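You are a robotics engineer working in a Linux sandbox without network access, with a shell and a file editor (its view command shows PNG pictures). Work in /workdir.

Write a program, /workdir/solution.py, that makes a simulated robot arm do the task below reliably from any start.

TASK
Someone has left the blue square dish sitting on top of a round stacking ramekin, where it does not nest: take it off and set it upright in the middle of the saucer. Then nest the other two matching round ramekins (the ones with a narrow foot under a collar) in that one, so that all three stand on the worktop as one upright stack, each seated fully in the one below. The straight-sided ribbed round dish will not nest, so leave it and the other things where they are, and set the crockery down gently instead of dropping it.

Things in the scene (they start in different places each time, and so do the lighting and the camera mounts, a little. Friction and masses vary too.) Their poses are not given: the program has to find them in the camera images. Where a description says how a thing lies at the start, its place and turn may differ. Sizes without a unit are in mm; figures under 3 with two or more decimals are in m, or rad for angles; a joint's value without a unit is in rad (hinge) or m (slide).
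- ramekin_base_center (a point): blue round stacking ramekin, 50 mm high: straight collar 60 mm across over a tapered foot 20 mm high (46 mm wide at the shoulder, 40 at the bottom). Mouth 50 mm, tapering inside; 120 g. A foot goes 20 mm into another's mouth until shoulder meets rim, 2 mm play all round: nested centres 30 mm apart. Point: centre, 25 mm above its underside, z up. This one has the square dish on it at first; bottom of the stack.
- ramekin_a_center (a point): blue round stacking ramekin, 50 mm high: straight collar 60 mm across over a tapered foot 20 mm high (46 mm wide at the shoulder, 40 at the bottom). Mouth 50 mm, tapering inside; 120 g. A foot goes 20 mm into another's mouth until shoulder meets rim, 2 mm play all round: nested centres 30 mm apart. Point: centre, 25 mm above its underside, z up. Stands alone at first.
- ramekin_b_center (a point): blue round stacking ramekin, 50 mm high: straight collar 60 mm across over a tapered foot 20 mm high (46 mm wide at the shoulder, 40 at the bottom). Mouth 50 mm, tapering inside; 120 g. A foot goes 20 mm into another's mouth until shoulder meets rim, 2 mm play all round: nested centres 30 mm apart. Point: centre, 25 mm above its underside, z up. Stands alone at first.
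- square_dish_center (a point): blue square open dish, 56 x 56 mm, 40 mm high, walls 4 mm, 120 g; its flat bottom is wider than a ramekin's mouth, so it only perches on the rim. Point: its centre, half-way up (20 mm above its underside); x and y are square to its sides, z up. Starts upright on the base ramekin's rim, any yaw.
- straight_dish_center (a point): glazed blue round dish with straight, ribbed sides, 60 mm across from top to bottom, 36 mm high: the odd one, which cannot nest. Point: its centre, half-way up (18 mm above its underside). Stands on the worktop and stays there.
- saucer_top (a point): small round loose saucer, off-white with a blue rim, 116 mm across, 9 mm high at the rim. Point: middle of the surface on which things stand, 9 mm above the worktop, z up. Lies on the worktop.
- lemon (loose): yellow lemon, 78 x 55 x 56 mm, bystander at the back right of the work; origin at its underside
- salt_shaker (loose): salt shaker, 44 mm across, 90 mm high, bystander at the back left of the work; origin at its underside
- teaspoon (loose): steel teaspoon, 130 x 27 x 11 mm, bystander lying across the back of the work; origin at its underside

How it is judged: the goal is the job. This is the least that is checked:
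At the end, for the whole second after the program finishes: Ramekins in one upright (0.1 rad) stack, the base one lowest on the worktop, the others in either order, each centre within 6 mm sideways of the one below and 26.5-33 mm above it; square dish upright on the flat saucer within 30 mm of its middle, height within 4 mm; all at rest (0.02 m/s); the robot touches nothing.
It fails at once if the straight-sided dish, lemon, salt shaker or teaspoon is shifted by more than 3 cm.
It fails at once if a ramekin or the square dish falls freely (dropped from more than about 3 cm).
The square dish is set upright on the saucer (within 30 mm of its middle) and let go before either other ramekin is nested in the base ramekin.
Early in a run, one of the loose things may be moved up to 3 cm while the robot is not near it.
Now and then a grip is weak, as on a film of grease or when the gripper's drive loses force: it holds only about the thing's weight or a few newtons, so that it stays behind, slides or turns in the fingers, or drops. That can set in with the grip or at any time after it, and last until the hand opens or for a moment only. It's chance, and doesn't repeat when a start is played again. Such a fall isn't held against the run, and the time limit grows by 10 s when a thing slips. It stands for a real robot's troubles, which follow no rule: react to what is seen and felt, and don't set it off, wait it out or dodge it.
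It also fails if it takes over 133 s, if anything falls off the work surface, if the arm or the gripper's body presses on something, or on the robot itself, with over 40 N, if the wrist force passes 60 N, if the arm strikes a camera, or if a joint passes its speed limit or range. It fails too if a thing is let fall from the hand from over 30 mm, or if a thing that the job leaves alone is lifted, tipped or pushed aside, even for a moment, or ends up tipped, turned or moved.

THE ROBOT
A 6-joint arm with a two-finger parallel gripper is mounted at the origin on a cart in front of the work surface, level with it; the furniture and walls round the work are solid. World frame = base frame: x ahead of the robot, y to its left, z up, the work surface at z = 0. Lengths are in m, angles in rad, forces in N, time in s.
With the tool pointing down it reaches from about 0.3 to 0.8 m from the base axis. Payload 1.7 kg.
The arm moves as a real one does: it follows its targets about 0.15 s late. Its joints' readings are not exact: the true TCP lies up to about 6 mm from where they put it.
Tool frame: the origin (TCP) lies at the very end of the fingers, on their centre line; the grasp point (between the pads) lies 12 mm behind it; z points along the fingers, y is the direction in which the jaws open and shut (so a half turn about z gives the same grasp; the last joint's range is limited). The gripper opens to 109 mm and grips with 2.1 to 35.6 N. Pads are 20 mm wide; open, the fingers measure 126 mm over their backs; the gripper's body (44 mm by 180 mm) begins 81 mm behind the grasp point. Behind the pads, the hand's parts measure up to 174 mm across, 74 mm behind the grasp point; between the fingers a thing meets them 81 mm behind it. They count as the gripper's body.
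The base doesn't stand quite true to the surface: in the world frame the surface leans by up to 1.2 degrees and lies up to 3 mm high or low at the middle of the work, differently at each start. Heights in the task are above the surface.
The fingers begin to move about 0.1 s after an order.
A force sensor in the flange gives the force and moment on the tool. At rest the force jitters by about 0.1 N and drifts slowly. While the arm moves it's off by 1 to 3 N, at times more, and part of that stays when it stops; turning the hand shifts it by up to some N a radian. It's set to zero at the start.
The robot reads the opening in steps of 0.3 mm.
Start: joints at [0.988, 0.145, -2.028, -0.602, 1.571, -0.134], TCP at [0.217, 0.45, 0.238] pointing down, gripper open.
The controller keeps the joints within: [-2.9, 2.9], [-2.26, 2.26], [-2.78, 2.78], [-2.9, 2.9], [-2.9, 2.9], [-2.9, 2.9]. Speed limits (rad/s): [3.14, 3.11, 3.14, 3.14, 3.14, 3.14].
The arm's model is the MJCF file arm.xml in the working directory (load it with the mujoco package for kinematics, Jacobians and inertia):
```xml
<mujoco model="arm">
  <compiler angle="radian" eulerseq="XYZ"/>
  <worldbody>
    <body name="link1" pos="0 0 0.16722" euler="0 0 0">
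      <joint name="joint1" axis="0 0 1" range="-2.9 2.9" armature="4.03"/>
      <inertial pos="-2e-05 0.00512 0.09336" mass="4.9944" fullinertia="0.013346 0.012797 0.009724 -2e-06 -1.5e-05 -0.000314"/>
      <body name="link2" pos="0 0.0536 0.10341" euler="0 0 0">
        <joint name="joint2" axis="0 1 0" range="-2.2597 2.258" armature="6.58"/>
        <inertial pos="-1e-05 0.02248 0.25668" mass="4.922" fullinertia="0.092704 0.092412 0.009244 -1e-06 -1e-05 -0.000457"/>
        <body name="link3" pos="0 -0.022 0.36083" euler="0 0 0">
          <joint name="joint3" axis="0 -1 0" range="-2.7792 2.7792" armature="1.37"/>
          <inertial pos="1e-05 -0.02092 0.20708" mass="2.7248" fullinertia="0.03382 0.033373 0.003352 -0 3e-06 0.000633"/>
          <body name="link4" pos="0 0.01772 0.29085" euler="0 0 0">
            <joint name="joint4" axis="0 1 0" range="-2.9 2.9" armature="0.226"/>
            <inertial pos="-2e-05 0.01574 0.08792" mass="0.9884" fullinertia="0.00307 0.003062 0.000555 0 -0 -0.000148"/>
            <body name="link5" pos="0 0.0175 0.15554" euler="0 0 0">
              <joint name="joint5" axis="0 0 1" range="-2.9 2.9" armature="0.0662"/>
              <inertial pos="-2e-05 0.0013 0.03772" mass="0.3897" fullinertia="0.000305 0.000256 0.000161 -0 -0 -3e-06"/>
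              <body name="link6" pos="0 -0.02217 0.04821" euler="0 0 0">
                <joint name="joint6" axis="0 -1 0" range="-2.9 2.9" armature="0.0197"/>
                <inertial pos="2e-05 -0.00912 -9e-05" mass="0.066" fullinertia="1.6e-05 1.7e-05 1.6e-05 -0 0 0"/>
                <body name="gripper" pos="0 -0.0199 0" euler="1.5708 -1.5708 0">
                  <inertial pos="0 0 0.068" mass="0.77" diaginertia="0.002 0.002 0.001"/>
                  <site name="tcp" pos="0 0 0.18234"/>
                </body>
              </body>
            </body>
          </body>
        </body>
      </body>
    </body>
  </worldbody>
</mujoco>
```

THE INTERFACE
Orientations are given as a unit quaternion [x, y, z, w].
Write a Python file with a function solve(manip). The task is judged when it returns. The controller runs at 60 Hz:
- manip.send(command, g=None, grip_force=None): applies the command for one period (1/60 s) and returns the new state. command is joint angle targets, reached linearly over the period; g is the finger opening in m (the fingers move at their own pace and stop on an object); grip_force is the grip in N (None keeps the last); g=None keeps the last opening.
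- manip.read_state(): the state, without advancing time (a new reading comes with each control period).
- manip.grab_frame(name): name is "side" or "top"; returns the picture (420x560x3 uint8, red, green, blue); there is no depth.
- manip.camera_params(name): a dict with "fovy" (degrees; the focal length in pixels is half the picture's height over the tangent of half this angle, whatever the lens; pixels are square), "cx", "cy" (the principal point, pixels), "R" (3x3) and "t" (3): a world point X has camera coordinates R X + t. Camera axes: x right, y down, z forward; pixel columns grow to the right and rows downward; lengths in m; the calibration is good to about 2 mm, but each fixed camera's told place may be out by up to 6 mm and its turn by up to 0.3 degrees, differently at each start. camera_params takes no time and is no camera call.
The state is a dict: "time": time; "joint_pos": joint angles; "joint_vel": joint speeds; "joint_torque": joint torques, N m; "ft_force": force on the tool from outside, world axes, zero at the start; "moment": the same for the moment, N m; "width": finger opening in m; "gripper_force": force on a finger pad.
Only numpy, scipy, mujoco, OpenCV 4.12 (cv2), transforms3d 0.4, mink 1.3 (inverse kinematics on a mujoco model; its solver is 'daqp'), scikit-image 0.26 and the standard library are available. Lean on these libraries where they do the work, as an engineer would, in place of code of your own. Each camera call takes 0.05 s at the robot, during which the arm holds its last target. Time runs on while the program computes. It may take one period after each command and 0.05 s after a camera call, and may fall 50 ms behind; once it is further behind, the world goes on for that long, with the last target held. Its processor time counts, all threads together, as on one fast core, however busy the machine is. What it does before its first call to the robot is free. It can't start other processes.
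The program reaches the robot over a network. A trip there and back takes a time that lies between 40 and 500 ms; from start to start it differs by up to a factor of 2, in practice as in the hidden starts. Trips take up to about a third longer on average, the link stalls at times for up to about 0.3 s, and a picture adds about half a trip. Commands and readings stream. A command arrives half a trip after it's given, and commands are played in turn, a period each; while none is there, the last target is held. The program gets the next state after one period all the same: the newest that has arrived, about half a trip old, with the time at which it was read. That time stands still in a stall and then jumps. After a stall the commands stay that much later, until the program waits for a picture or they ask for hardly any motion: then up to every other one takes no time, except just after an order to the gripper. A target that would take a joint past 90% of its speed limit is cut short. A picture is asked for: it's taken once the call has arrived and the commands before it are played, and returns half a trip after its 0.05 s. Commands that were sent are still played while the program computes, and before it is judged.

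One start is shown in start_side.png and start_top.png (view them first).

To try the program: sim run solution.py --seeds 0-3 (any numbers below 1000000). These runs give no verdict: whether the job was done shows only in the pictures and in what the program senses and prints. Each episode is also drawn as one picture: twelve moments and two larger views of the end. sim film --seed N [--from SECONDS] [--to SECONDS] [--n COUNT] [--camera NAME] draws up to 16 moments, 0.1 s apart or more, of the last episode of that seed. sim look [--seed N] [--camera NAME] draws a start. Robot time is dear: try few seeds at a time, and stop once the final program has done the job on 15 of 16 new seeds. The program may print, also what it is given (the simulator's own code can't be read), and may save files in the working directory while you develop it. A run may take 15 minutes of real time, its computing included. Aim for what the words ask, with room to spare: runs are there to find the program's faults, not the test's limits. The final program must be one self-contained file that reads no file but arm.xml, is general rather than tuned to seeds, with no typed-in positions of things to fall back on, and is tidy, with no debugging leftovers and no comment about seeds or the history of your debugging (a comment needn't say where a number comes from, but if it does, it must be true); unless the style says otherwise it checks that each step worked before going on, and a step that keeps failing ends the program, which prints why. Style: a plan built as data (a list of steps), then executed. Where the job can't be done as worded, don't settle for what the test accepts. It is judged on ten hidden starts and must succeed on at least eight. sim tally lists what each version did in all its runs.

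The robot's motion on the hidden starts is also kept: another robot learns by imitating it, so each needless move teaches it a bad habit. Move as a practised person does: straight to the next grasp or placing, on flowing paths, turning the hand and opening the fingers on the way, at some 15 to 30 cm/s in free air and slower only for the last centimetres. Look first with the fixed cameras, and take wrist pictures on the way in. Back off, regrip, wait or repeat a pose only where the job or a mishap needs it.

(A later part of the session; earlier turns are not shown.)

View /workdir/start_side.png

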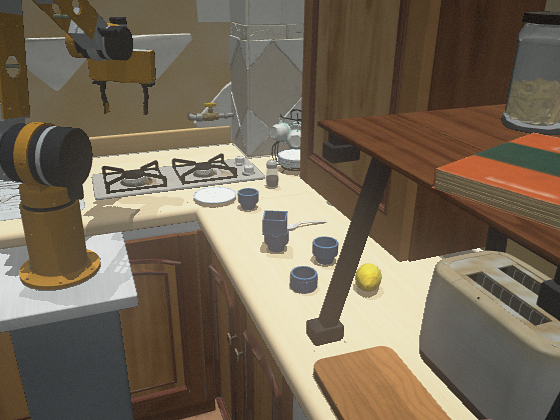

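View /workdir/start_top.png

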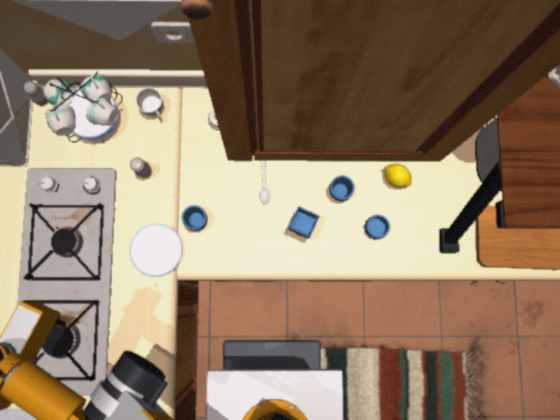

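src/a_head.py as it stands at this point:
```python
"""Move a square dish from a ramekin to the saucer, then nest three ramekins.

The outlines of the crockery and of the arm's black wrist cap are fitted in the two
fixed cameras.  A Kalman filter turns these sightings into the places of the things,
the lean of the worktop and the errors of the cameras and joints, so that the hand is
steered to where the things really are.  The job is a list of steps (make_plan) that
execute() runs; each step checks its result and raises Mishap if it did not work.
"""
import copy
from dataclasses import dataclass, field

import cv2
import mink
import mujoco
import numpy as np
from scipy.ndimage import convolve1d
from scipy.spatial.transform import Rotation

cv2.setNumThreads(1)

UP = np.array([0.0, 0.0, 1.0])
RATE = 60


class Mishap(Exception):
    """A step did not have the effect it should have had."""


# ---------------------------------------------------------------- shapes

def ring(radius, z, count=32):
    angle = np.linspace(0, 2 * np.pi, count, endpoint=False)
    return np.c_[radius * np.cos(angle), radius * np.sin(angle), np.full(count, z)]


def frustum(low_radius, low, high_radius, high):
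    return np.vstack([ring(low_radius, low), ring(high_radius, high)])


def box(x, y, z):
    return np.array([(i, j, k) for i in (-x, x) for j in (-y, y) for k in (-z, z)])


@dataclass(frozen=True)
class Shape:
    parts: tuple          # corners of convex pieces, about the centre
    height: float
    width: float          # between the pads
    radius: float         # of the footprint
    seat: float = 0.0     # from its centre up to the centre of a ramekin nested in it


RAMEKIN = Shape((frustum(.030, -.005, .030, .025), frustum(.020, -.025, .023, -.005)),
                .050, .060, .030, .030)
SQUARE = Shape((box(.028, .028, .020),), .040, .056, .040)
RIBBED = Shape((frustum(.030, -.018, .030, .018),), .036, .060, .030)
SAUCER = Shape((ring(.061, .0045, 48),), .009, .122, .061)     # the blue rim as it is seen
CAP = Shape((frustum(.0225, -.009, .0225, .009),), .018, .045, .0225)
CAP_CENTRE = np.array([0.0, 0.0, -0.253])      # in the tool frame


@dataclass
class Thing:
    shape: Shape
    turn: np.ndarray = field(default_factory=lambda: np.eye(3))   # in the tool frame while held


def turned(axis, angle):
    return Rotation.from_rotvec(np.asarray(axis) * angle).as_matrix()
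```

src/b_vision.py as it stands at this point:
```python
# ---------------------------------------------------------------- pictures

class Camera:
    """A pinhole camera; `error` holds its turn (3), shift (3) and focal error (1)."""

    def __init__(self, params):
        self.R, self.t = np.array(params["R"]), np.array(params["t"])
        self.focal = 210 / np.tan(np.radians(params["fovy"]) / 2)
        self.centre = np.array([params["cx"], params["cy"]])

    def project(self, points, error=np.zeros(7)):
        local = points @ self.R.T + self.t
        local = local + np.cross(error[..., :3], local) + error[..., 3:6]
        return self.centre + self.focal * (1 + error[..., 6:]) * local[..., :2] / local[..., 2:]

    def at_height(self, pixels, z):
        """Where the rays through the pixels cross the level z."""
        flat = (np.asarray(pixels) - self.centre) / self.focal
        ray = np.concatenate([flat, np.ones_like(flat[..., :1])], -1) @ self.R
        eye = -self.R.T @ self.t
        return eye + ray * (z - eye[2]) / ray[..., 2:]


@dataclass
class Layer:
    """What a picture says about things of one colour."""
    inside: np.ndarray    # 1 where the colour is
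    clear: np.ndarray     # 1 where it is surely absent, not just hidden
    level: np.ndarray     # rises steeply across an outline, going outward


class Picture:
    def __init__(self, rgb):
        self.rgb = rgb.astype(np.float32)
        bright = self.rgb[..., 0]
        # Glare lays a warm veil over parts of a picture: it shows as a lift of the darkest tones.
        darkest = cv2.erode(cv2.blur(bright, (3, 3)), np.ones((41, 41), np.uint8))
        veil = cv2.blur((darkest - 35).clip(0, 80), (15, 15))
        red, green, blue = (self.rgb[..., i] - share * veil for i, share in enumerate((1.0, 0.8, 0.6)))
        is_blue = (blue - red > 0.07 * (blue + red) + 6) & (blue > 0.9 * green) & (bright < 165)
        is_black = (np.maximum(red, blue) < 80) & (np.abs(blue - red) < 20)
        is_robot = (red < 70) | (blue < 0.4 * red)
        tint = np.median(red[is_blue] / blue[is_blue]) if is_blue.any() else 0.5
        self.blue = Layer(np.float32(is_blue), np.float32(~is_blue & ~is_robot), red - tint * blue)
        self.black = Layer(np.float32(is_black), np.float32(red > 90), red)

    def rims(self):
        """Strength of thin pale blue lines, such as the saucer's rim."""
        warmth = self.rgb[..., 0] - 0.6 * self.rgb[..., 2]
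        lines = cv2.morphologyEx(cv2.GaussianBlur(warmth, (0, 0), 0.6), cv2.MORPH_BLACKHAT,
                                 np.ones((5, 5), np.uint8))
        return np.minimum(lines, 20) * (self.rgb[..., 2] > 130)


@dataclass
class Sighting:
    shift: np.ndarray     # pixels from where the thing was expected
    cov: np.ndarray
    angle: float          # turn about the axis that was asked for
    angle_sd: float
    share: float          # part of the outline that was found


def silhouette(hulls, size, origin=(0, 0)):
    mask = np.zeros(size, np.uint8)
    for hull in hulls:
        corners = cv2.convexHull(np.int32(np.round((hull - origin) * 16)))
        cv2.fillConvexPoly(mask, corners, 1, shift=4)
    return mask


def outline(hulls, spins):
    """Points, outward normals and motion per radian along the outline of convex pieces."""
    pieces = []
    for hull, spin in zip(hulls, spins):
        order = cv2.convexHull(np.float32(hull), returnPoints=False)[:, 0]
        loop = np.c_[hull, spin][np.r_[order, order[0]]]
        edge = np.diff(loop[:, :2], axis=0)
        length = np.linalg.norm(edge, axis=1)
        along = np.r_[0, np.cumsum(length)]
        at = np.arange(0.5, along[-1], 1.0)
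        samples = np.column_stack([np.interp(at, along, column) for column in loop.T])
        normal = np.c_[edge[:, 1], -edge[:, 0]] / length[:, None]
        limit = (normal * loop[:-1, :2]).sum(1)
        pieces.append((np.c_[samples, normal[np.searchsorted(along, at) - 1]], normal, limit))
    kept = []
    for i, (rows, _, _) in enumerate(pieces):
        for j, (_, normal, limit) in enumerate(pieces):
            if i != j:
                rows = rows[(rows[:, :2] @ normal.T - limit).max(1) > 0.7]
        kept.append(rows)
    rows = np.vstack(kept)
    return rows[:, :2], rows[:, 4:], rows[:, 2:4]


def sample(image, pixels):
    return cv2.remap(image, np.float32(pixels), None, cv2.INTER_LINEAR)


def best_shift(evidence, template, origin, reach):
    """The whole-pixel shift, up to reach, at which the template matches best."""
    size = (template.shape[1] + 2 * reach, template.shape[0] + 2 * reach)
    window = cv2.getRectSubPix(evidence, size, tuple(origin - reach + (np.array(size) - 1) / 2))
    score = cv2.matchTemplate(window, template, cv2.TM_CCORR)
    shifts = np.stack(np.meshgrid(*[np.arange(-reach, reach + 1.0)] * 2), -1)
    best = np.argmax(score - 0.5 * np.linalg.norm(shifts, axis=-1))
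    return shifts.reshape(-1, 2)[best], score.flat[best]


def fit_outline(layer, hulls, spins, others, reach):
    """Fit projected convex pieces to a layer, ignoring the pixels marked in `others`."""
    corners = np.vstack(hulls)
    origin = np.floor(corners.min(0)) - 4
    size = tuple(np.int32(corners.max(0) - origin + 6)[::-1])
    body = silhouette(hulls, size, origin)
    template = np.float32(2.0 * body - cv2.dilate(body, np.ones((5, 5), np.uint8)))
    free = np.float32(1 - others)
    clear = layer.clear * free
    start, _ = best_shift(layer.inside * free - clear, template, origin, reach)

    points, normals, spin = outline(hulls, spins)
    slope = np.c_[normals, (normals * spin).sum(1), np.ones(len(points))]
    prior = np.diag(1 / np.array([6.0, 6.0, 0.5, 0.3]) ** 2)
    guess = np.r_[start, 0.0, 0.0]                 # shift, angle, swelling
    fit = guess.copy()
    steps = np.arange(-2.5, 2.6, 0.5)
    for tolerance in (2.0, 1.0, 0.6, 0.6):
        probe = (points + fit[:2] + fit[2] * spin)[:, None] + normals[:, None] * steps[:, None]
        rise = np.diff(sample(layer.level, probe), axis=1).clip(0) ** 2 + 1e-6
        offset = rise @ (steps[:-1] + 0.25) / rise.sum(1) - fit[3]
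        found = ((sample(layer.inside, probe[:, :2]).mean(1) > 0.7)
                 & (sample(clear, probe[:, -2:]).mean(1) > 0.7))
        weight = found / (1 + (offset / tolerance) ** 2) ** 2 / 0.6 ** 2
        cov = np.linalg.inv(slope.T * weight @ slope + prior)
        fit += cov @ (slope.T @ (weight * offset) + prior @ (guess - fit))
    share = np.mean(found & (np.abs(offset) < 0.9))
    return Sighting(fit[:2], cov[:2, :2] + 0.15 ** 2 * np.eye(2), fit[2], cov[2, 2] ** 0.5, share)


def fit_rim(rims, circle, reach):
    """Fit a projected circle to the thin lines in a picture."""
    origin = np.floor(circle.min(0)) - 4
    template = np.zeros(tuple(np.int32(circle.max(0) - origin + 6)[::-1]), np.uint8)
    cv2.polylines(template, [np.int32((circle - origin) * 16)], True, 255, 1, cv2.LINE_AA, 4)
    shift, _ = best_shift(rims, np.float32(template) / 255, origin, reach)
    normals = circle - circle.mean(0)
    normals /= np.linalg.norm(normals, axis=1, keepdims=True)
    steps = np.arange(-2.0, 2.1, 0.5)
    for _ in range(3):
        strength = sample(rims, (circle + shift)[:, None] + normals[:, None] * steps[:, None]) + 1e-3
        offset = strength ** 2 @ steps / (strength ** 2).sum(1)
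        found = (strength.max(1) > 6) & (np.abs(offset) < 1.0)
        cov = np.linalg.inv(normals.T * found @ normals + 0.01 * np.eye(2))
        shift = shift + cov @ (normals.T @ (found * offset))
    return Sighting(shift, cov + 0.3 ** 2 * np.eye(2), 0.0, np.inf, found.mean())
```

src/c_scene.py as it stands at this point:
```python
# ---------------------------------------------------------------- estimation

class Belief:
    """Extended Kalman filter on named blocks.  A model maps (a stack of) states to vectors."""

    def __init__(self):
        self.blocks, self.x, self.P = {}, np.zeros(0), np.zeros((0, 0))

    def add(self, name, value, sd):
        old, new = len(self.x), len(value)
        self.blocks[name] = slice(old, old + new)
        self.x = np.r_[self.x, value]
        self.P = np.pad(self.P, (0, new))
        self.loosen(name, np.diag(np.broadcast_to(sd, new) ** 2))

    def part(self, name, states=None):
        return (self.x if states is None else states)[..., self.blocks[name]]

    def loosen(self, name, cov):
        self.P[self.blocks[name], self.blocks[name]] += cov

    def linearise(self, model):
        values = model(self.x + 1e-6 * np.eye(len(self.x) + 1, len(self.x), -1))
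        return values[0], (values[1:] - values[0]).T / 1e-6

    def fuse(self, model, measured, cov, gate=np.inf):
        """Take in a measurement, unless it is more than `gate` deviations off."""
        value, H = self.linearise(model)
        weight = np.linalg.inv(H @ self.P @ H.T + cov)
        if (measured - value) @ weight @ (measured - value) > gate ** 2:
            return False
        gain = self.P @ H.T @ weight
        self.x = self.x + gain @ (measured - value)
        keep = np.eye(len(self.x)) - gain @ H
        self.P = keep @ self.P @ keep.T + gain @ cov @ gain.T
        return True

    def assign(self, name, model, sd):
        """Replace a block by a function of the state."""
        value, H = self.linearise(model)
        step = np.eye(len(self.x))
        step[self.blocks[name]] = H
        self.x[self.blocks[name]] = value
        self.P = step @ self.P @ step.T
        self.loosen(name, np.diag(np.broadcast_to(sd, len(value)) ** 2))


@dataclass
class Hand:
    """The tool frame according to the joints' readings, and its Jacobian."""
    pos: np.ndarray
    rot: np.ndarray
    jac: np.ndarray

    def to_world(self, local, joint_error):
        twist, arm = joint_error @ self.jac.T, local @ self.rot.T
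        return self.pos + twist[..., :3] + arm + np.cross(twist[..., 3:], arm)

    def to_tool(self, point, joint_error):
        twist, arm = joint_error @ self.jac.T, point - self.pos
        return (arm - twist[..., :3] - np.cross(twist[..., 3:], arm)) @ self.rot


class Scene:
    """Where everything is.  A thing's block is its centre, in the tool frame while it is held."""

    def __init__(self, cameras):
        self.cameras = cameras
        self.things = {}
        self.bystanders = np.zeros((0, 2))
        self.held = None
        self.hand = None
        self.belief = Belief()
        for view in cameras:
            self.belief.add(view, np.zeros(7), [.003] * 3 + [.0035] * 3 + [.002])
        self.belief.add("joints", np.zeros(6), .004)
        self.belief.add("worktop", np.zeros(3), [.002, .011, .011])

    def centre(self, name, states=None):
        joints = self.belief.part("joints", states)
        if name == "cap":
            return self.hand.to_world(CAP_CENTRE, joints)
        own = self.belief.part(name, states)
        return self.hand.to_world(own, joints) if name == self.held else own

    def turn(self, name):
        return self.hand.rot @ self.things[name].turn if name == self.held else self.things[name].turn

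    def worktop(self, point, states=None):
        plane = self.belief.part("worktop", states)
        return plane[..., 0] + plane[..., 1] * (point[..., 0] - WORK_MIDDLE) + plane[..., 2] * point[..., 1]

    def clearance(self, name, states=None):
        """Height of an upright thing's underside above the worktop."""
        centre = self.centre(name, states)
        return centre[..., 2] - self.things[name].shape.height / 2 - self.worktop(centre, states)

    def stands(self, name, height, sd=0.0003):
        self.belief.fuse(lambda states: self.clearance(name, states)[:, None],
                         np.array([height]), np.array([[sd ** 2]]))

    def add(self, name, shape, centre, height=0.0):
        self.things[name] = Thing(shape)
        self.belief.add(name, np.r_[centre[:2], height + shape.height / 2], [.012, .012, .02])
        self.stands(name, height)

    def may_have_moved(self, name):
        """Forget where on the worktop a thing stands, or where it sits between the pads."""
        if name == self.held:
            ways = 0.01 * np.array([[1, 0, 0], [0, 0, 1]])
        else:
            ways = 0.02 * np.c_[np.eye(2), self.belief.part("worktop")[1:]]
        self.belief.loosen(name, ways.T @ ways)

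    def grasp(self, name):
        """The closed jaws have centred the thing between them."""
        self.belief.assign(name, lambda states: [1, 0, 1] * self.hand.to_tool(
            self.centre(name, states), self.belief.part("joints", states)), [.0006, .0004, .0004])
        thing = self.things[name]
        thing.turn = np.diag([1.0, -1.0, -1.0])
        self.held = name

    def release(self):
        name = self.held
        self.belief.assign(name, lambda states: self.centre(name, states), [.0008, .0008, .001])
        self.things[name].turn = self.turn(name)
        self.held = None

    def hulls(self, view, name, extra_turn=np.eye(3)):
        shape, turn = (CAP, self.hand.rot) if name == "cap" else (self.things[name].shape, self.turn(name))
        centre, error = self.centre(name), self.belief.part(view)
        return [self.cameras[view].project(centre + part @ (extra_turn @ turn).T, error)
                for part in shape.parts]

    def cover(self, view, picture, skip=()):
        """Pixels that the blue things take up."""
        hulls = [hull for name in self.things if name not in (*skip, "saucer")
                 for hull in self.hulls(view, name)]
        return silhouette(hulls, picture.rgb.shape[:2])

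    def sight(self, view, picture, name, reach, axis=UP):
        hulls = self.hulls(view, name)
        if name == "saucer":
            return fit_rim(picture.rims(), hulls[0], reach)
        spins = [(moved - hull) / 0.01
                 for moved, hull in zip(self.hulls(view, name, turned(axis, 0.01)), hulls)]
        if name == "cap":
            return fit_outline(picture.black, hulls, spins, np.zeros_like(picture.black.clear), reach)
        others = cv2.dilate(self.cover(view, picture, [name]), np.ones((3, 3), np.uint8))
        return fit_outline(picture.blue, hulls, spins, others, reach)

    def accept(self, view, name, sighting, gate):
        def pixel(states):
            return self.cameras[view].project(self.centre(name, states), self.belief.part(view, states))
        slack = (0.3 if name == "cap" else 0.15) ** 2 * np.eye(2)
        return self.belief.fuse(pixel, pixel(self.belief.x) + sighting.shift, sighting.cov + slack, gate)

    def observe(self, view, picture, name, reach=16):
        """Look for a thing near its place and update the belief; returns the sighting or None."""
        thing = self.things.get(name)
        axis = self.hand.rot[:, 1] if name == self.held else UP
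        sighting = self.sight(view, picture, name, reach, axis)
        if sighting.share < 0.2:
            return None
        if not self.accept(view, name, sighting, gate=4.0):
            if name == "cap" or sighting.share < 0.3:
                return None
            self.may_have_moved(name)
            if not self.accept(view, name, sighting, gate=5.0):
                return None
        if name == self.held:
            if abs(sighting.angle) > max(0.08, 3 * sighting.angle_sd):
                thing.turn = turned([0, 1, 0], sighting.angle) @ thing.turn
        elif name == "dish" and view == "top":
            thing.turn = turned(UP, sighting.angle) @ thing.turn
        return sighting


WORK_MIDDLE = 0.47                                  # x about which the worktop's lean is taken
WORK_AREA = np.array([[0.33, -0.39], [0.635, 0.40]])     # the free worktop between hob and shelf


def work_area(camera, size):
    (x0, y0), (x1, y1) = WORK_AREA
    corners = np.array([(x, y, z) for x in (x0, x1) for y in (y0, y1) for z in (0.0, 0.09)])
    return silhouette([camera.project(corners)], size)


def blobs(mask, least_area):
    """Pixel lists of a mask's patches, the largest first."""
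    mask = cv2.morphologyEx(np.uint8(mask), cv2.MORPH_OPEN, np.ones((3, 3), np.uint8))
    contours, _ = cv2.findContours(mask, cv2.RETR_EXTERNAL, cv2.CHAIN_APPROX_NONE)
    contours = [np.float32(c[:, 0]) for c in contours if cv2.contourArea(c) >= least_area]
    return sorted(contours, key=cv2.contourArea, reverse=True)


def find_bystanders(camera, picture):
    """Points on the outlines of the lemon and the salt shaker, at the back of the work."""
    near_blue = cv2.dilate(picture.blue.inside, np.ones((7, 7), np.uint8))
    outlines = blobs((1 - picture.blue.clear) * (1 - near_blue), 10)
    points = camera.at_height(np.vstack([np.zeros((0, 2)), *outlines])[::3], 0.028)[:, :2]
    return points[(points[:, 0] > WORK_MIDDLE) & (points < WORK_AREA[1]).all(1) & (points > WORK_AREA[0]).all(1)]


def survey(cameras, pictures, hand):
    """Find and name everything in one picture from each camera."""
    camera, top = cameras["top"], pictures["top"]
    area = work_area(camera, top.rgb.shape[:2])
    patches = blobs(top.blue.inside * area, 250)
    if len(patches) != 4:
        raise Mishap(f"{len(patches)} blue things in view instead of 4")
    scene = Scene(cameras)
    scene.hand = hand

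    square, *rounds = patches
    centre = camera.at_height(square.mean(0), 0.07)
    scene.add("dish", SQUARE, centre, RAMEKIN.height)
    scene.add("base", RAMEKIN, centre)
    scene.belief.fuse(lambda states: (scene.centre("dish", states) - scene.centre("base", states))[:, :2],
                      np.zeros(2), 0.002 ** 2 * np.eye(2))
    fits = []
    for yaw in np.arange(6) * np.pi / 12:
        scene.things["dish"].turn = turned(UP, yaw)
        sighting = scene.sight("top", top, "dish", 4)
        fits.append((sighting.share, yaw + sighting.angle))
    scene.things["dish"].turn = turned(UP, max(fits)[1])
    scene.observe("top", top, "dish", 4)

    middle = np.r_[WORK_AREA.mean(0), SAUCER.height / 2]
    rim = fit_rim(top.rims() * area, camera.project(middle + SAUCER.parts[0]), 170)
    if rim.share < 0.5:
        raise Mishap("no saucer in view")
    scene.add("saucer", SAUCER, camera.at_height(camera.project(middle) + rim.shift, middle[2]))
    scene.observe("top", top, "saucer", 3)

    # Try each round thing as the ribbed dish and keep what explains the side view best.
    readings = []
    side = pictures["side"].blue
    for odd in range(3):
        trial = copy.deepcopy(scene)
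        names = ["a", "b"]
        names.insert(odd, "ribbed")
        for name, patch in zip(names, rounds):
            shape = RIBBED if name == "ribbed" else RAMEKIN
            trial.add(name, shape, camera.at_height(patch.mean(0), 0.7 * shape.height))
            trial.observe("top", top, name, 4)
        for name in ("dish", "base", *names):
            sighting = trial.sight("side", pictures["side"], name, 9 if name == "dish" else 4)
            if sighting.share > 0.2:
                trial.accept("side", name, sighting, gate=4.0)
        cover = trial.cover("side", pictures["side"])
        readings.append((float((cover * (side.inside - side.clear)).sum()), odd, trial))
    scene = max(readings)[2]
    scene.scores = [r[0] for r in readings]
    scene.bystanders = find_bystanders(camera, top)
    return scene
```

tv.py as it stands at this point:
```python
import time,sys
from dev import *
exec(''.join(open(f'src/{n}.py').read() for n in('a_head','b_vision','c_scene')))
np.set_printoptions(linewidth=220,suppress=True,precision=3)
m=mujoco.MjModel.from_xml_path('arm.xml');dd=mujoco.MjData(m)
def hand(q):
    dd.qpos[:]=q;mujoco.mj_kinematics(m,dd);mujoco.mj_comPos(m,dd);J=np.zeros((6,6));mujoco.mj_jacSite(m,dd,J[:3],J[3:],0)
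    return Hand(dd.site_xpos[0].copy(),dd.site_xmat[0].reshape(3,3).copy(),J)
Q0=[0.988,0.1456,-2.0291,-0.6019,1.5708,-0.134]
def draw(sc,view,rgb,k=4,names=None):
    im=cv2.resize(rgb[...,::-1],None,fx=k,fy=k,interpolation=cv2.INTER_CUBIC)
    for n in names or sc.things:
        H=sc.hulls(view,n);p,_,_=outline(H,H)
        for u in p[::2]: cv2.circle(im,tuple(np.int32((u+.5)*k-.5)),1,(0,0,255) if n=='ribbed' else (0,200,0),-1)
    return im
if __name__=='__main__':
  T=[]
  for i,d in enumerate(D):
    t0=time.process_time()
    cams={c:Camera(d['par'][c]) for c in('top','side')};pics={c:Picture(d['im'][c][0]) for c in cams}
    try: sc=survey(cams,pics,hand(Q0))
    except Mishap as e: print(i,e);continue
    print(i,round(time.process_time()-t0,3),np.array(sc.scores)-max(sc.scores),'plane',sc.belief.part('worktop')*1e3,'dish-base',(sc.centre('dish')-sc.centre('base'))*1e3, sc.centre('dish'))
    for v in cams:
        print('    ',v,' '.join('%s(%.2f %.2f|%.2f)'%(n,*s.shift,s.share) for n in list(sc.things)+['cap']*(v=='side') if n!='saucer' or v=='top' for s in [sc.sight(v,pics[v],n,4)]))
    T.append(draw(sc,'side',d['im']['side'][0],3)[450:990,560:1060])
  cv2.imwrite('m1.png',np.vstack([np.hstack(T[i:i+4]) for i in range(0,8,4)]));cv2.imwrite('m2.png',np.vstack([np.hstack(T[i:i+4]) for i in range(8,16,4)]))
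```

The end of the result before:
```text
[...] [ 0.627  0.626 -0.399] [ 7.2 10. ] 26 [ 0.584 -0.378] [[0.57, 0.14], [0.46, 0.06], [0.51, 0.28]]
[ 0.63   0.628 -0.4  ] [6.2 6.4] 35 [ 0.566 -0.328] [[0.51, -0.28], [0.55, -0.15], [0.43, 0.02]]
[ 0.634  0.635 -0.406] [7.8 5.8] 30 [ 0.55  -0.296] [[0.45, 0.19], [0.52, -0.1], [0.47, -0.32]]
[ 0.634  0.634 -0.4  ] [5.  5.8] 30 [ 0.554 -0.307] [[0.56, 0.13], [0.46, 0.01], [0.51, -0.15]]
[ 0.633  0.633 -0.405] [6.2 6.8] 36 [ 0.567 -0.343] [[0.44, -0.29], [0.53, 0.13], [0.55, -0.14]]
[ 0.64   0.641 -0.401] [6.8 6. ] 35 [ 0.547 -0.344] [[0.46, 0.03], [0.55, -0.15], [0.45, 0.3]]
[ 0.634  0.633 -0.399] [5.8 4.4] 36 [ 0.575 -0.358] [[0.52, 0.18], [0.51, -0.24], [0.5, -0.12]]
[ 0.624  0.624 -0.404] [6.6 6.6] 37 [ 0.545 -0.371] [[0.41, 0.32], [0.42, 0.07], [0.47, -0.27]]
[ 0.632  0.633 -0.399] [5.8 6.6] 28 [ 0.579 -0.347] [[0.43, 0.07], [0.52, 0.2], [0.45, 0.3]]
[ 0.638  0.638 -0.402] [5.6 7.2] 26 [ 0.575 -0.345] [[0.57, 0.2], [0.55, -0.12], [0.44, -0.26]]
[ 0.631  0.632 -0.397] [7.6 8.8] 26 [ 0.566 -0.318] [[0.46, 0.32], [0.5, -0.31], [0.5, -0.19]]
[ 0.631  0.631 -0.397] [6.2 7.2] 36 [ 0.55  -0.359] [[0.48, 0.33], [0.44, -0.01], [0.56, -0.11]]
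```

```bash
cd /workdir; cat > capcal.py <<'E'
from tv import *
o=pickle.load(open(sorted(glob.glob('data/p_*'))[-1],'rb'));d=D[0]
cams={c:Camera(d['par'][c]) for c in('top','side')};pics={c:Picture(d['im'][c][0]) for c in cams};sc=survey(cams,pics,hand(Q0))
for rep in range(2):
 T=[];U=[]
 for ims,s,_ in o['shots']:
  sc.hand=hand(s['joint_pos'])
  for v in cams:
    p=Picture(ims[v]);g=sc.observe(v,p,'cap',8) if rep==0 else sc.sight(v,p,'cap',3);print(v,g and (g.shift,round(g.share,2)),end=' ')
  print((sc.hand.to_world(np.zeros(3),sc.belief.part('joints'))-sc.hand.pos)*1e3)
  im=cv2.resize(ims['side'][...,::-1],None,fx=8,fy=8,interpolation=cv2.INTER_NEAREST);w=s['width']/2
  pr=lambda L:(cams['side'].project(sc.hand.to_world(L,sc.belief.part('joints')),sc.belief.part('side'))+.5)*8
  for sg in(-1,1):
    cv2.polylines(im,[np.int32(pr(np.array([(-.01,sg*w,0),(.01,sg*w,0),(.01,sg*(w+.0085),0),(-.01,sg*(w+.0085),0)])))],True,(0,0,255),1)
  cv2.polylines(im,[np.int32(pr(np.array([(-.022,.09,-.093),(.022,.09,-.093),(.022,-.09,-.093),(-.022,-.09,-.093)])))],True,(0,0,255),1)
  u,v=np.int32(pr(np.zeros(3)));T.append(im[v-420:v+80,u-250:u+250])
  im=draw(sc,'side',ims['side'],8,['cap']);u,v=np.int32(pr(CAP_CENTRE));im2=draw(sc,'top',ims['top'],8,['cap']);a,b=np.int32(sc.hulls('top','cap')[0].mean(0)*8)
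  U.append(np.hstack([im[v-150:v+150,u-125:u+125],im2[b-150:b+150,a-125:a+125]]))
cv2.imwrite('m1.png',np.vstack([np.hstack(U),np.hstack(T)]))
E
python capcal.py
```

View /workdir/m1.png

```text
top (array([-1.482,  1.866]), np.float64(0.76)) side (array([ 0.116, -1.138]), np.float64(0.71)) [0.035 1.272 1.586]
top (array([-1.221,  0.064]), np.float64(0.95)) side (array([ 0.184, -0.398]), np.float64(0.65)) [-0.656  1.216  0.5  ]
top (array([-0.853,  0.197]), np.float64(0.94)) side (array([-0.134,  0.046]), np.float64(0.54)) [-1.224  1.307 -0.142]
top (array([-0.487,  0.222]), np.float64(0.94)) side (array([ 0.099, -0.42 ]), np.float64(0.6)) [-0.686  1.788 -0.054]
top (array([ 0.19 , -0.004]), np.float64(0.75)) side (array([0.004, 0.046]), np.float64(0.67)) [-1.868  0.556 -0.04 ]
top (array([-0.061, -0.033]), np.float64(0.94)) side (array([ 0.168, -0.172]), np.float64(0.69)) [-1.665  0.906 -0.072]
top (array([-0.172,  0.015]), np.float64(0.94)) side (array([-0.108,  0.099]), np.float64(0.54)) [-1.387  1.275 -0.084]
top (array([-0.162,  0.147]), np.float64(0.93)) side (array([ 0.085, -0.207]), np.float64(0.71)) [-0.686  1.788 -0.054]
```

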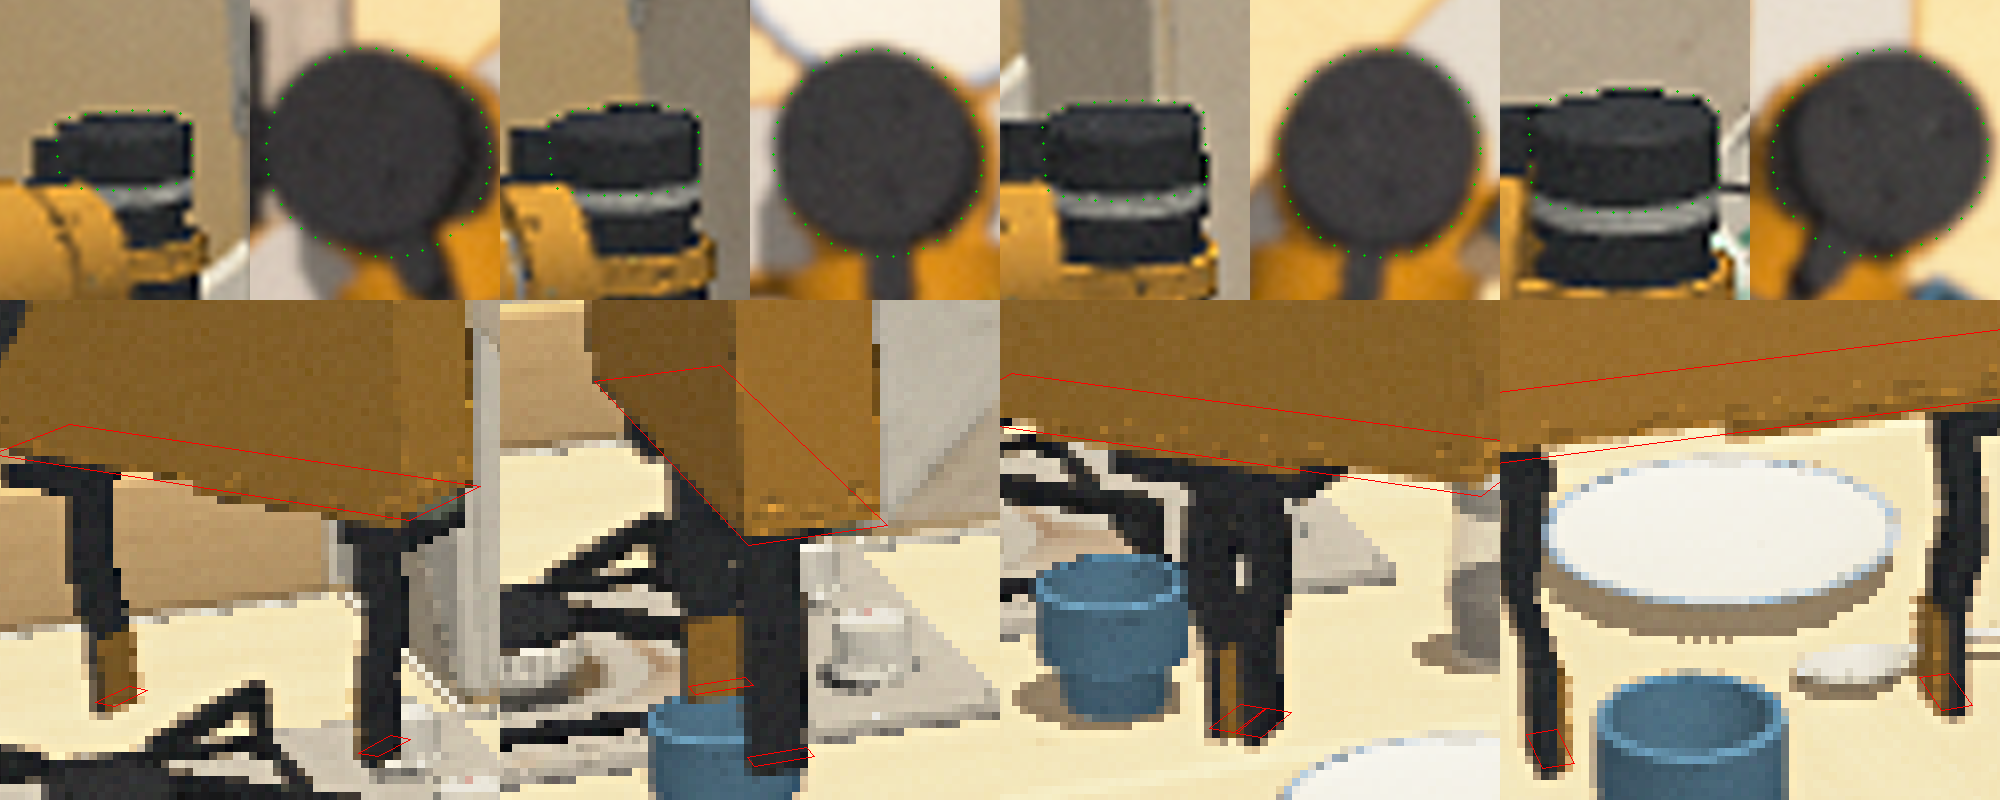

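```bash
cd /workdir; python - <<'E'
s=open('src/a_head.py').read()
s=s.replace("ring(.061, .0045, 48),), .009, .122, .061)     # the blue rim as it is seen","ring(.061, .010, 48),), .009, .122, .061)     # its blue rim, as the cameras see it")
s=s.replace("-0.253","-0.254")
s=s.replace("    seat: float = 0.0     # from its centre up to the centre of a ramekin nested in it\n","")
s=s.replace(""",
                .050, .060, .030, .030)""",""",
                .050, .060, .030)""")
s=s.replace("""   # in the tool frame while held
""","""   # in the tool frame while held
    on: str = None        # the crockery that it stands on
""")
s=s.replace("from scipy.ndimage import convolve1d\n","")
s=s.replace("""RATE = 60
""","""RATE = 60

# The fixed room.
WORK_AREA = np.array([[0.33, -0.39], [0.66, 0.40]])      # free worktop between shelf and hob
WORK_MIDDLE = WORK_AREA.mean(0)
CUPBOARD_FRONT, CUPBOARD_END = 0.633, 0.12               # it hangs at x > front, y < end
SHELF_FRONT, SHELF_SIDE = 0.42, -0.39                    # with its leg, at x > front, y < side
""")
s=s.replace("""CAP_CENTRE =""","""NEST_DEPTH = 0.020
CAP_CENTRE =""")
open('src/a_head.py','w').write(s)

s=open('src/b_vision.py').read()
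a=s.index('def best_shift');b=s.index("    points, normals, spin = outline(hulls, spins)")
s=s[:a]+'''def crop(image, origin, size):
    """The part of an image with its first pixel at origin and the size (rows, columns)."""
    return cv2.getRectSubPix(image, size[::-1], tuple(origin + (np.array(size[::-1]) - 1) / 2))


def best_shift(evidence, template):
    """The whole-pixel shift from the middle of the evidence at which the template matches best."""
    score = cv2.matchTemplate(evidence, template, cv2.TM_CCORR)
    shifts = np.indices(score.shape)[::-1].reshape(2, -1).T - (np.array(score.shape[::-1]) - 1) / 2
    return shifts[np.argmax(score.ravel() - 0.5 * np.linalg.norm(shifts, axis=1))]


def frame(points, margin):
    """Origin and size of a window around the points."""
    origin = np.floor(points.min(0)) - margin
    return origin, tuple(int(n) for n in (points.max(0) - origin + margin + 2)[::-1])


def fit_outline(layer, hulls, spins, others, reach):
    """Fit projected convex pieces to a layer, ignoring what the pieces in `others` cover."""
    origin, size = frame(np.vstack(hulls), reach + 4)
    hulls = [hull - origin for hull in hulls]
    free = 1 - cv2.dilate(silhouette(others, size, origin), np.ones((3, 3), np.uint8))
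    inside, level = crop(layer.inside, origin, size), crop(layer.level, origin, size)
    clear = crop(layer.clear, origin, size) * free
    body = silhouette(hulls, size)[reach:-reach, reach:-reach]
    template = np.float32(2.0 * body - cv2.dilate(body, np.ones((5, 5), np.uint8)))
    start = best_shift(inside * free - clear, template)

'''+s[b:]
s=s.replace("sample(layer.level,","sample(level,").replace("sample(layer.inside,","sample(inside,")
a=s.index("    origin = np.floor(circle");b=s.index("    normals = circle - circle")
s=s[:a]+'''    origin, size = frame(circle, 3)
    template = np.zeros(size, np.uint8)
    cv2.polylines(template, [np.int32((circle - origin) * 16)], True, 255, 1, cv2.LINE_AA, 4)
    corner, window = frame(circle, 3 + np.array(reach))
    shift = best_shift(crop(rims, corner, window), np.float32(template) / 255)
'''+s[b:]
s=s.replace("""        self.rgb = rgb.astype(np.float32)
        bright = self.rgb[..., 0]
""","""        self.size = rgb.shape[:2]
        self.planes = [np.float32(plane) for plane in cv2.split(rgb)]
        bright = self.planes[0]
""").replace("cv2.erode(cv2.blur(bright, (3, 3)), np.ones((41, 41), np.uint8))","cv2.erode(cv2.blur(np.uint8(bright), (3, 3)), np.ones((41, 41), np.uint8))")
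s=s.replace("cv2.blur((darkest - 35).clip(0, 80), (15, 15))","np.float32(cv2.blur(darkest.clip(35, 115) - 35, (15, 15)))")
s=s.replace("(self.rgb[..., i] - share * veil for i, share in enumerate((1.0, 0.8, 0.6)))","(plane - share * veil for plane, share in zip(self.planes, (1.0, 0.8, 0.6)))")
s=s.replace("""        warmth = self.rgb[..., 0] - 0.6 * self.rgb[..., 2]
        lines = cv2.morphologyEx(cv2.GaussianBlur(warmth, (0, 0), 0.6), cv2.MORPH_BLACKHAT,
                                 np.ones((5, 5), np.uint8))
        return np.minimum(lines, 20) * (self.rgb[..., 2] > 130)""","""        red, _, blue = self.planes
        warmth = cv2.GaussianBlur(red - 0.6 * blue, (0, 0), 0.6)
        lines = cv2.morphologyEx(warmth, cv2.MORPH_BLACKHAT, np.ones((5, 5), np.uint8))
        return np.minimum(lines, 20) * (blue > 130)""")
s=s.replace("""    share: float          # part of the outline that was found
""","""    share: float          # part of the outline that was found
""")
open('src/b_vision.py','w').write(s)

s=open('src/c_scene.py').read()
s=s[:s.index('    def worktop(self')]+'''    def pile(self, name):
        """The thing and what stands on it, from the bottom up."""
        above = [other for other, thing in self.things.items() if thing.on == name]
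        return [name] + (self.pile(above[0]) if above else [])

    def top_of(self, name):
        """Height of a thing's highest point."""
        shape, rise = self.things[name].shape, abs(self.turn(name)[2, 2])
        return self.centre(name)[2] + shape.height / 2 * rise + shape.radius * np.sqrt(max(0, 1 - rise ** 2))

    def worktop(self, point, states=None):
        plane = self.belief.part("worktop", states)
        return plane[..., 0] + ((point[..., :2] - WORK_MIDDLE) * plane[..., 1:]).sum(-1)

    def rise(self, name, support):
        """From the centre of a support up to the centre of the thing seated on it."""
        upper, lower = self.things[name].shape, self.things[support].shape
        return (upper.height + lower.height) / 2 - NEST_DEPTH * (name in NESTING and support in NESTING)

    def gap(self, name, support, states=None):
        """How far an upright thing is above its seat on a support (None: the worktop)."""
        centre = self.centre(name, states)
        if support is None:
            return centre[..., 2] - self.things[name].shape.height / 2 - self.worktop(centre, states)
        return centre[..., 2] - self.centre(support, states)[..., 2] - self.rise(name, support)

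    def rests(self, name, support, sd=0.0003):
        self.belief.fuse(lambda states: self.gap(name, support, states)[:, None], np.zeros(1), np.eye(1) * sd ** 2)

    def centred(self, name, support, sd):
        self.belief.fuse(lambda states: (self.centre(name, states) - self.centre(support, states))[:, :2],
                         np.zeros(2), np.eye(2) * sd ** 2)

    def add(self, name, shape, centre, on=None):
        self.things[name] = Thing(shape, on=on)
        self.belief.add(name, centre, [.012, .012, .03])
        self.rests(name, on)

    def may_have_moved(self, names, sd):
        """Allow for things having slid together on the worktop, or for the held one having slipped."""
        if names == [self.held]:
            ways = np.array([[1, 0, 0], [0, 0, 1]])
        else:
            ways = np.c_[np.eye(2), self.belief.part("worktop")[1:]]
        self.belief.loosen(names, sd ** 2 * ways.T @ ways)

    def grasp(self, name):
        """The closed jaws have centred the thing between them and squared it to the pads."""
        thing = self.things[name]
        self.belief.assign(name, lambda states: [1, 0, 1] * self.hand.to_tool(
            self.centre(name, states), self.belief.part("joints", states)), [.0006, .0004, .0004])
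        axis = self.hand.rot.T @ thing.turn[:, 2]
        thing.turn = turned([0, 1, 0], np.arctan2(axis[0], axis[2]))
        if thing.on:
            self.may_have_moved([thing.on], 0.001)
        self.held, thing.on = name, None

    def release(self):
        name = self.held
        self.belief.assign(name, lambda states: self.centre(name, states), [.0008, .0008, .001])
        self.things[name].turn = self.turn(name)
        self.held = None

    def hulls(self, view, names, extra_turn=np.eye(3)):
        """The things' convex pieces as a camera would see them."""
        camera, error, hulls = self.cameras[view], self.belief.part(view), []
        for name in names:
            shape, turn = (CAP, self.hand.rot) if name == "cap" else (self.things[name].shape, self.turn(name))
            hulls += [camera.project(self.centre(name) + part @ (extra_turn @ turn).T, error)
                      for part in shape.parts]
        return hulls

    def blue_things(self, but=()):
        return [name for name in self.things if name != "saucer" and name not in but]

    def sight(self, view, picture, names, reach, axis=UP):
        """Fit the common outline of the things, up to `reach` pixels from where it is expected."""
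        hulls = self.hulls(view, names)
        if names == ["saucer"]:
            return fit_rim(picture.rims(), hulls[0], reach)
        spins = [(moved - hull) / 0.01 for moved, hull in zip(self.hulls(view, names, turned(axis, 0.01)), hulls)]
        if names == ["cap"]:
            return fit_outline(picture.black, hulls, spins, [], reach)
        return fit_outline(picture.blue, hulls, spins, self.hulls(view, self.blue_things(but=names)), reach)

    def accept(self, view, names, sighting, gate=4.0):
        def pixel(states):
            centre = np.mean([self.centre(name, states) for name in names], axis=0)
            return self.cameras[view].project(centre, self.belief.part(view, states))
        slack = (0.3 if names == ["cap"] else 0.15) ** 2 * np.eye(2)
        return self.belief.fuse(pixel, pixel(self.belief.x) + sighting.shift, sighting.cov + slack, gate)

    def observe(self, view, picture, names, reach=16):
        """Look for things that move as one and update the belief; says whether they were seen."""
        in_hand = names == [self.held]
        sighting = self.sight(view, picture, names, reach, self.hand.rot[:, 1] if in_hand else UP)
        if sighting.share < (0.4 if names == ["cap"] else 0.2):
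            return False
        if not self.accept(view, names, sighting):
            if names == ["cap"] or sighting.share < 0.3:
                return False
            self.may_have_moved(names, 0.02)
            if not self.accept(view, names, sighting):
                return False
        if abs(sighting.angle) > 3 * sighting.angle_sd + (0.05 if in_hand else 0.0):
            thing = self.things[names[-1]] if names != ["cap"] else None
            if in_hand or thing and thing.shape is SQUARE:
                thing.turn = turned([0, 1, 0] if in_hand else UP, sighting.angle) @ thing.turn
        return True

    def update(self, view, picture):
        """Take in a picture; returns the names of the things seen in it."""
        self.observe(view, picture, ["cap"], 8)
        piles = [self.pile(name) for name in self.blue_things() if self.things[name].on in (None, "saucer")]
        if view == "top":
            piles.append(["saucer"])
        return {name for pile in piles if self.observe(view, picture, pile) for name in pile}


def work_area(camera, size):
    (x0, y0), (x1, y1) = WORK_AREA
    corners = np.array([(x, y, z) for x in (x0, x1) for y in (y0, y1) for z in (0.0, 0.09)])
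    return silhouette([camera.project(corners)], size)


def blobs(mask, least_area):
    """Outlines of a mask's patches, the largest first."""
    mask = cv2.morphologyEx(np.uint8(mask), cv2.MORPH_OPEN, np.ones((3, 3), np.uint8))
    contours, _ = cv2.findContours(mask, cv2.RETR_EXTERNAL, cv2.CHAIN_APPROX_NONE)
    contours = [np.float32(c[:, 0]) for c in contours if cv2.contourArea(c) >= least_area]
    return sorted(contours, key=cv2.contourArea, reverse=True)


def find_bystanders(camera, picture):
    """Points on the outlines of the lemon and the salt shaker, at the back of the work."""
    near_blue = cv2.dilate(picture.blue.inside, np.ones((7, 7), np.uint8))
    outlines = blobs((1 - picture.blue.clear) * (1 - near_blue), 10)
    points = camera.at_height(np.vstack([np.zeros((0, 2)), *outlines])[::3], 0.028)[:, :2]
    return points[((points > [WORK_MIDDLE[0], SHELF_SIDE]) & (points < WORK_AREA[1])).all(1)]


def survey(cameras, pictures, hand):
    """Find and name everything in one picture from each camera."""
    camera, top, side = cameras["top"], pictures["top"], pictures["side"]
    area = work_area(camera, top.size)
    patches = blobs(cv2.morphologyEx(top.blue.inside * area, cv2.MORPH_CLOSE, np.ones((3, 3))), 300)
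    if len(patches) != 4:
        raise Mishap(f"{len(patches)} blue things are in view instead of 4")
    square, *rounds = patches
    scene = Scene(cameras, hand)

    centre = camera.at_height(square.mean(0), 0.07)
    scene.add("base", RAMEKIN, centre)
    scene.add("dish", SQUARE, centre, on="base")
    scene.centred("dish", "base", 0.002)
    fits = []
    for yaw in np.arange(6) * np.pi / 12:
        scene.things["dish"].turn = turned(UP, yaw)
        sighting = scene.sight("top", top, ["dish"], 4)
        fits.append((sighting.share, yaw + sighting.angle))
    scene.things["dish"].turn = turned(UP, max(fits)[1])
    scene.observe("top", top, ["dish"], 4)

    middle = np.r_[WORK_MIDDLE, SAUCER.height / 2]
    rim = fit_rim(top.rims() * area, camera.project(middle + SAUCER.parts[0]), (170, 60))
    if rim.share < 0.5:
        raise Mishap("no saucer is in view")
    scene.add("saucer", SAUCER, camera.at_height(camera.project(middle) + rim.shift, middle[2]))
    scene.observe("top", top, ["saucer"], 3)

    # Try each round thing as the ribbed dish, and keep what explains the side view best.
    readings = []
    for odd in range(3):
        trial = copy.deepcopy(scene, {id(shape): shape for shape in (RAMEKIN, SQUARE, SAUCER)})
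        names = ["a", "b"]
        names.insert(odd, "ribbed")
        for name, patch in zip(names, rounds):
            shape = RIBBED if name == "ribbed" else RAMEKIN
            trial.add(name, shape, camera.at_height(patch.mean(0), 0.7 * shape.height))
            trial.observe("top", top, [name], 4)
        score = 0.0
        for pile in (["base", "dish"], *([name] for name in names)):
            sighting = trial.sight("side", side, pile, 9 if len(pile) > 1 else 5)
            if sighting.share > 0.15 and trial.accept("side", pile, sighting):
                score += sighting.share
        cover = silhouette(trial.hulls("side", trial.blue_things()), side.size) > 0
        score += (side.blue.inside[cover].sum() - side.blue.clear[cover].sum()) / 400
        readings.append((score, odd, trial))
    scene = max(readings)[2]
    scene.scores = [r[0] for r in readings]
    scene.observe("side", side, ["base"], 2)
    scene.bystanders = find_bystanders(camera, top)
    return scene


'''
s=s.replace('''    def __init__(self, cameras):
        self.cameras = cameras''','''    def __init__(self, cameras, hand):
        self.cameras = cameras''').replace("self.hand = None","self.hand = hand")
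s=s.replace('''    def loosen(self, name, cov):
        self.P[self.blocks[name], self.blocks[name]] += cov
''','''    def loosen(self, names, cov):
        """Add one and the same unknown change to each of the blocks."""
        for first in names:
            for second in names:
                self.P[self.blocks[first], self.blocks[second]] += cov
''').replace("self.loosen(name, np.diag","self.loosen([name], np.diag")
s=s.replace("class Scene:",'NESTING = ("base", "a", "b")\n\n\nclass Scene:')
open('src/c_scene.py','w').write(s)
s=open('tv.py').read()
s=s.replace("sc.hulls(view,n)","sc.hulls(view,[n])").replace("sc.sight(v,pics[v],n,4)","sc.sight(v,pics[v],[n],4)")
open('tv.py','w').write(s)
E
python tv.py | grep plane
```

```text
0 0.355 [-2.338 -2.119  0.   ] plane [-0.438 -9.975  1.22 ] dish-base [ 0.3   -2.355 45.013] [ 0.406 -0.272  0.07 ]
1 0.527 [-1.958 -2.758  0.   ] plane [ 0.224 -3.721 12.044] dish-base [ 0.508 -0.713 45.009] [0.582 0.101 0.071]
2 0.424 [-1.409 -1.8    0.   ] plane [0.455 2.343 9.121] dish-base [-1.434 -1.413 44.95 ] [ 0.547 -0.103  0.07 ]
3 0.442 [-1.345 -2.3    0.   ] plane [-0.279  3.001  3.453] dish-base [-0.333 -1.113 45.015] [ 0.475 -0.039  0.07 ]
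4 0.335 [-1.541 -2.955  0.   ] plane [ 0.31  -7.448  0.259] dish-base [ 1.832  0.387 45.003] [ 0.516 -0.085  0.07 ]
5 0.325 [-2.528 -2.615  0.   ] plane [ 0.206 -4.181 19.601] dish-base [-0.171  0.028 45.028] [0.391 0.289 0.076]
6 0.298 [-1.404 -2.468  0.   ] plane [0.997 0.828 3.714] dish-base [-1.421 -0.053 44.994] [0.477 0.298 0.072]
7 0.316 [-2.323 -2.129  0.   ] plane [ 0.165 -0.087 14.655] dish-base [-3.141  0.241 45.015] [ 0.435 -0.251  0.066]
8 0.314 [-1.314 -2.078  0.   ] plane [-0.177 -8.32  -3.919] dish-base [ 2.352 -0.548 45.005] [0.414 0.305 0.069]
9 0.294 [-1.445 -2.19   0.   ] plane [ 0.115 -8.369 -1.302] dish-base [-3.041  1.107 45.035] [ 0.431 -0.249  0.071]
10 0.301 [-1.071 -0.542  0.   ] plane [  0.624 -18.088  12.264] dish-base [ 3.251  1.019 44.99 ] [0.441 0.05  0.072]
11 0.314 [-1.382 -2.181  0.   ] plane [ 0.5    1.804 -4.695] dish-base [-1.187 -0.351 45.001] [ 0.453 -0.087  0.071]
12 0.303 [-2.444 -2.081  0.   ] plane [ 0.145  1.806 -6.443] dish-base [ 0.644 -0.077 45.04 ] [ 0.454 -0.263  0.072]
13 0.3 [-1.577 -2.787  0.   ] plane [  0.151 -14.944   6.715] dish-base [ 1.051 -0.694 45.03 ] [0.414 0.284 0.073]
14 0.269 [-2.119 -1.865  0.   ] plane [-0.458 -3.141 -3.871] dish-base [-0.635  0.296 44.985] [0.483 0.006 0.07 ]
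15 0.318 [-1.608 -2.56   0.   ] plane [-0.6    5.62  13.252] dish-base [ 1.798 -1.337 44.958] [ 0.438 -0.224  0.066]
<string>:121: RuntimeWarning: divide by zero encountered in divide
```

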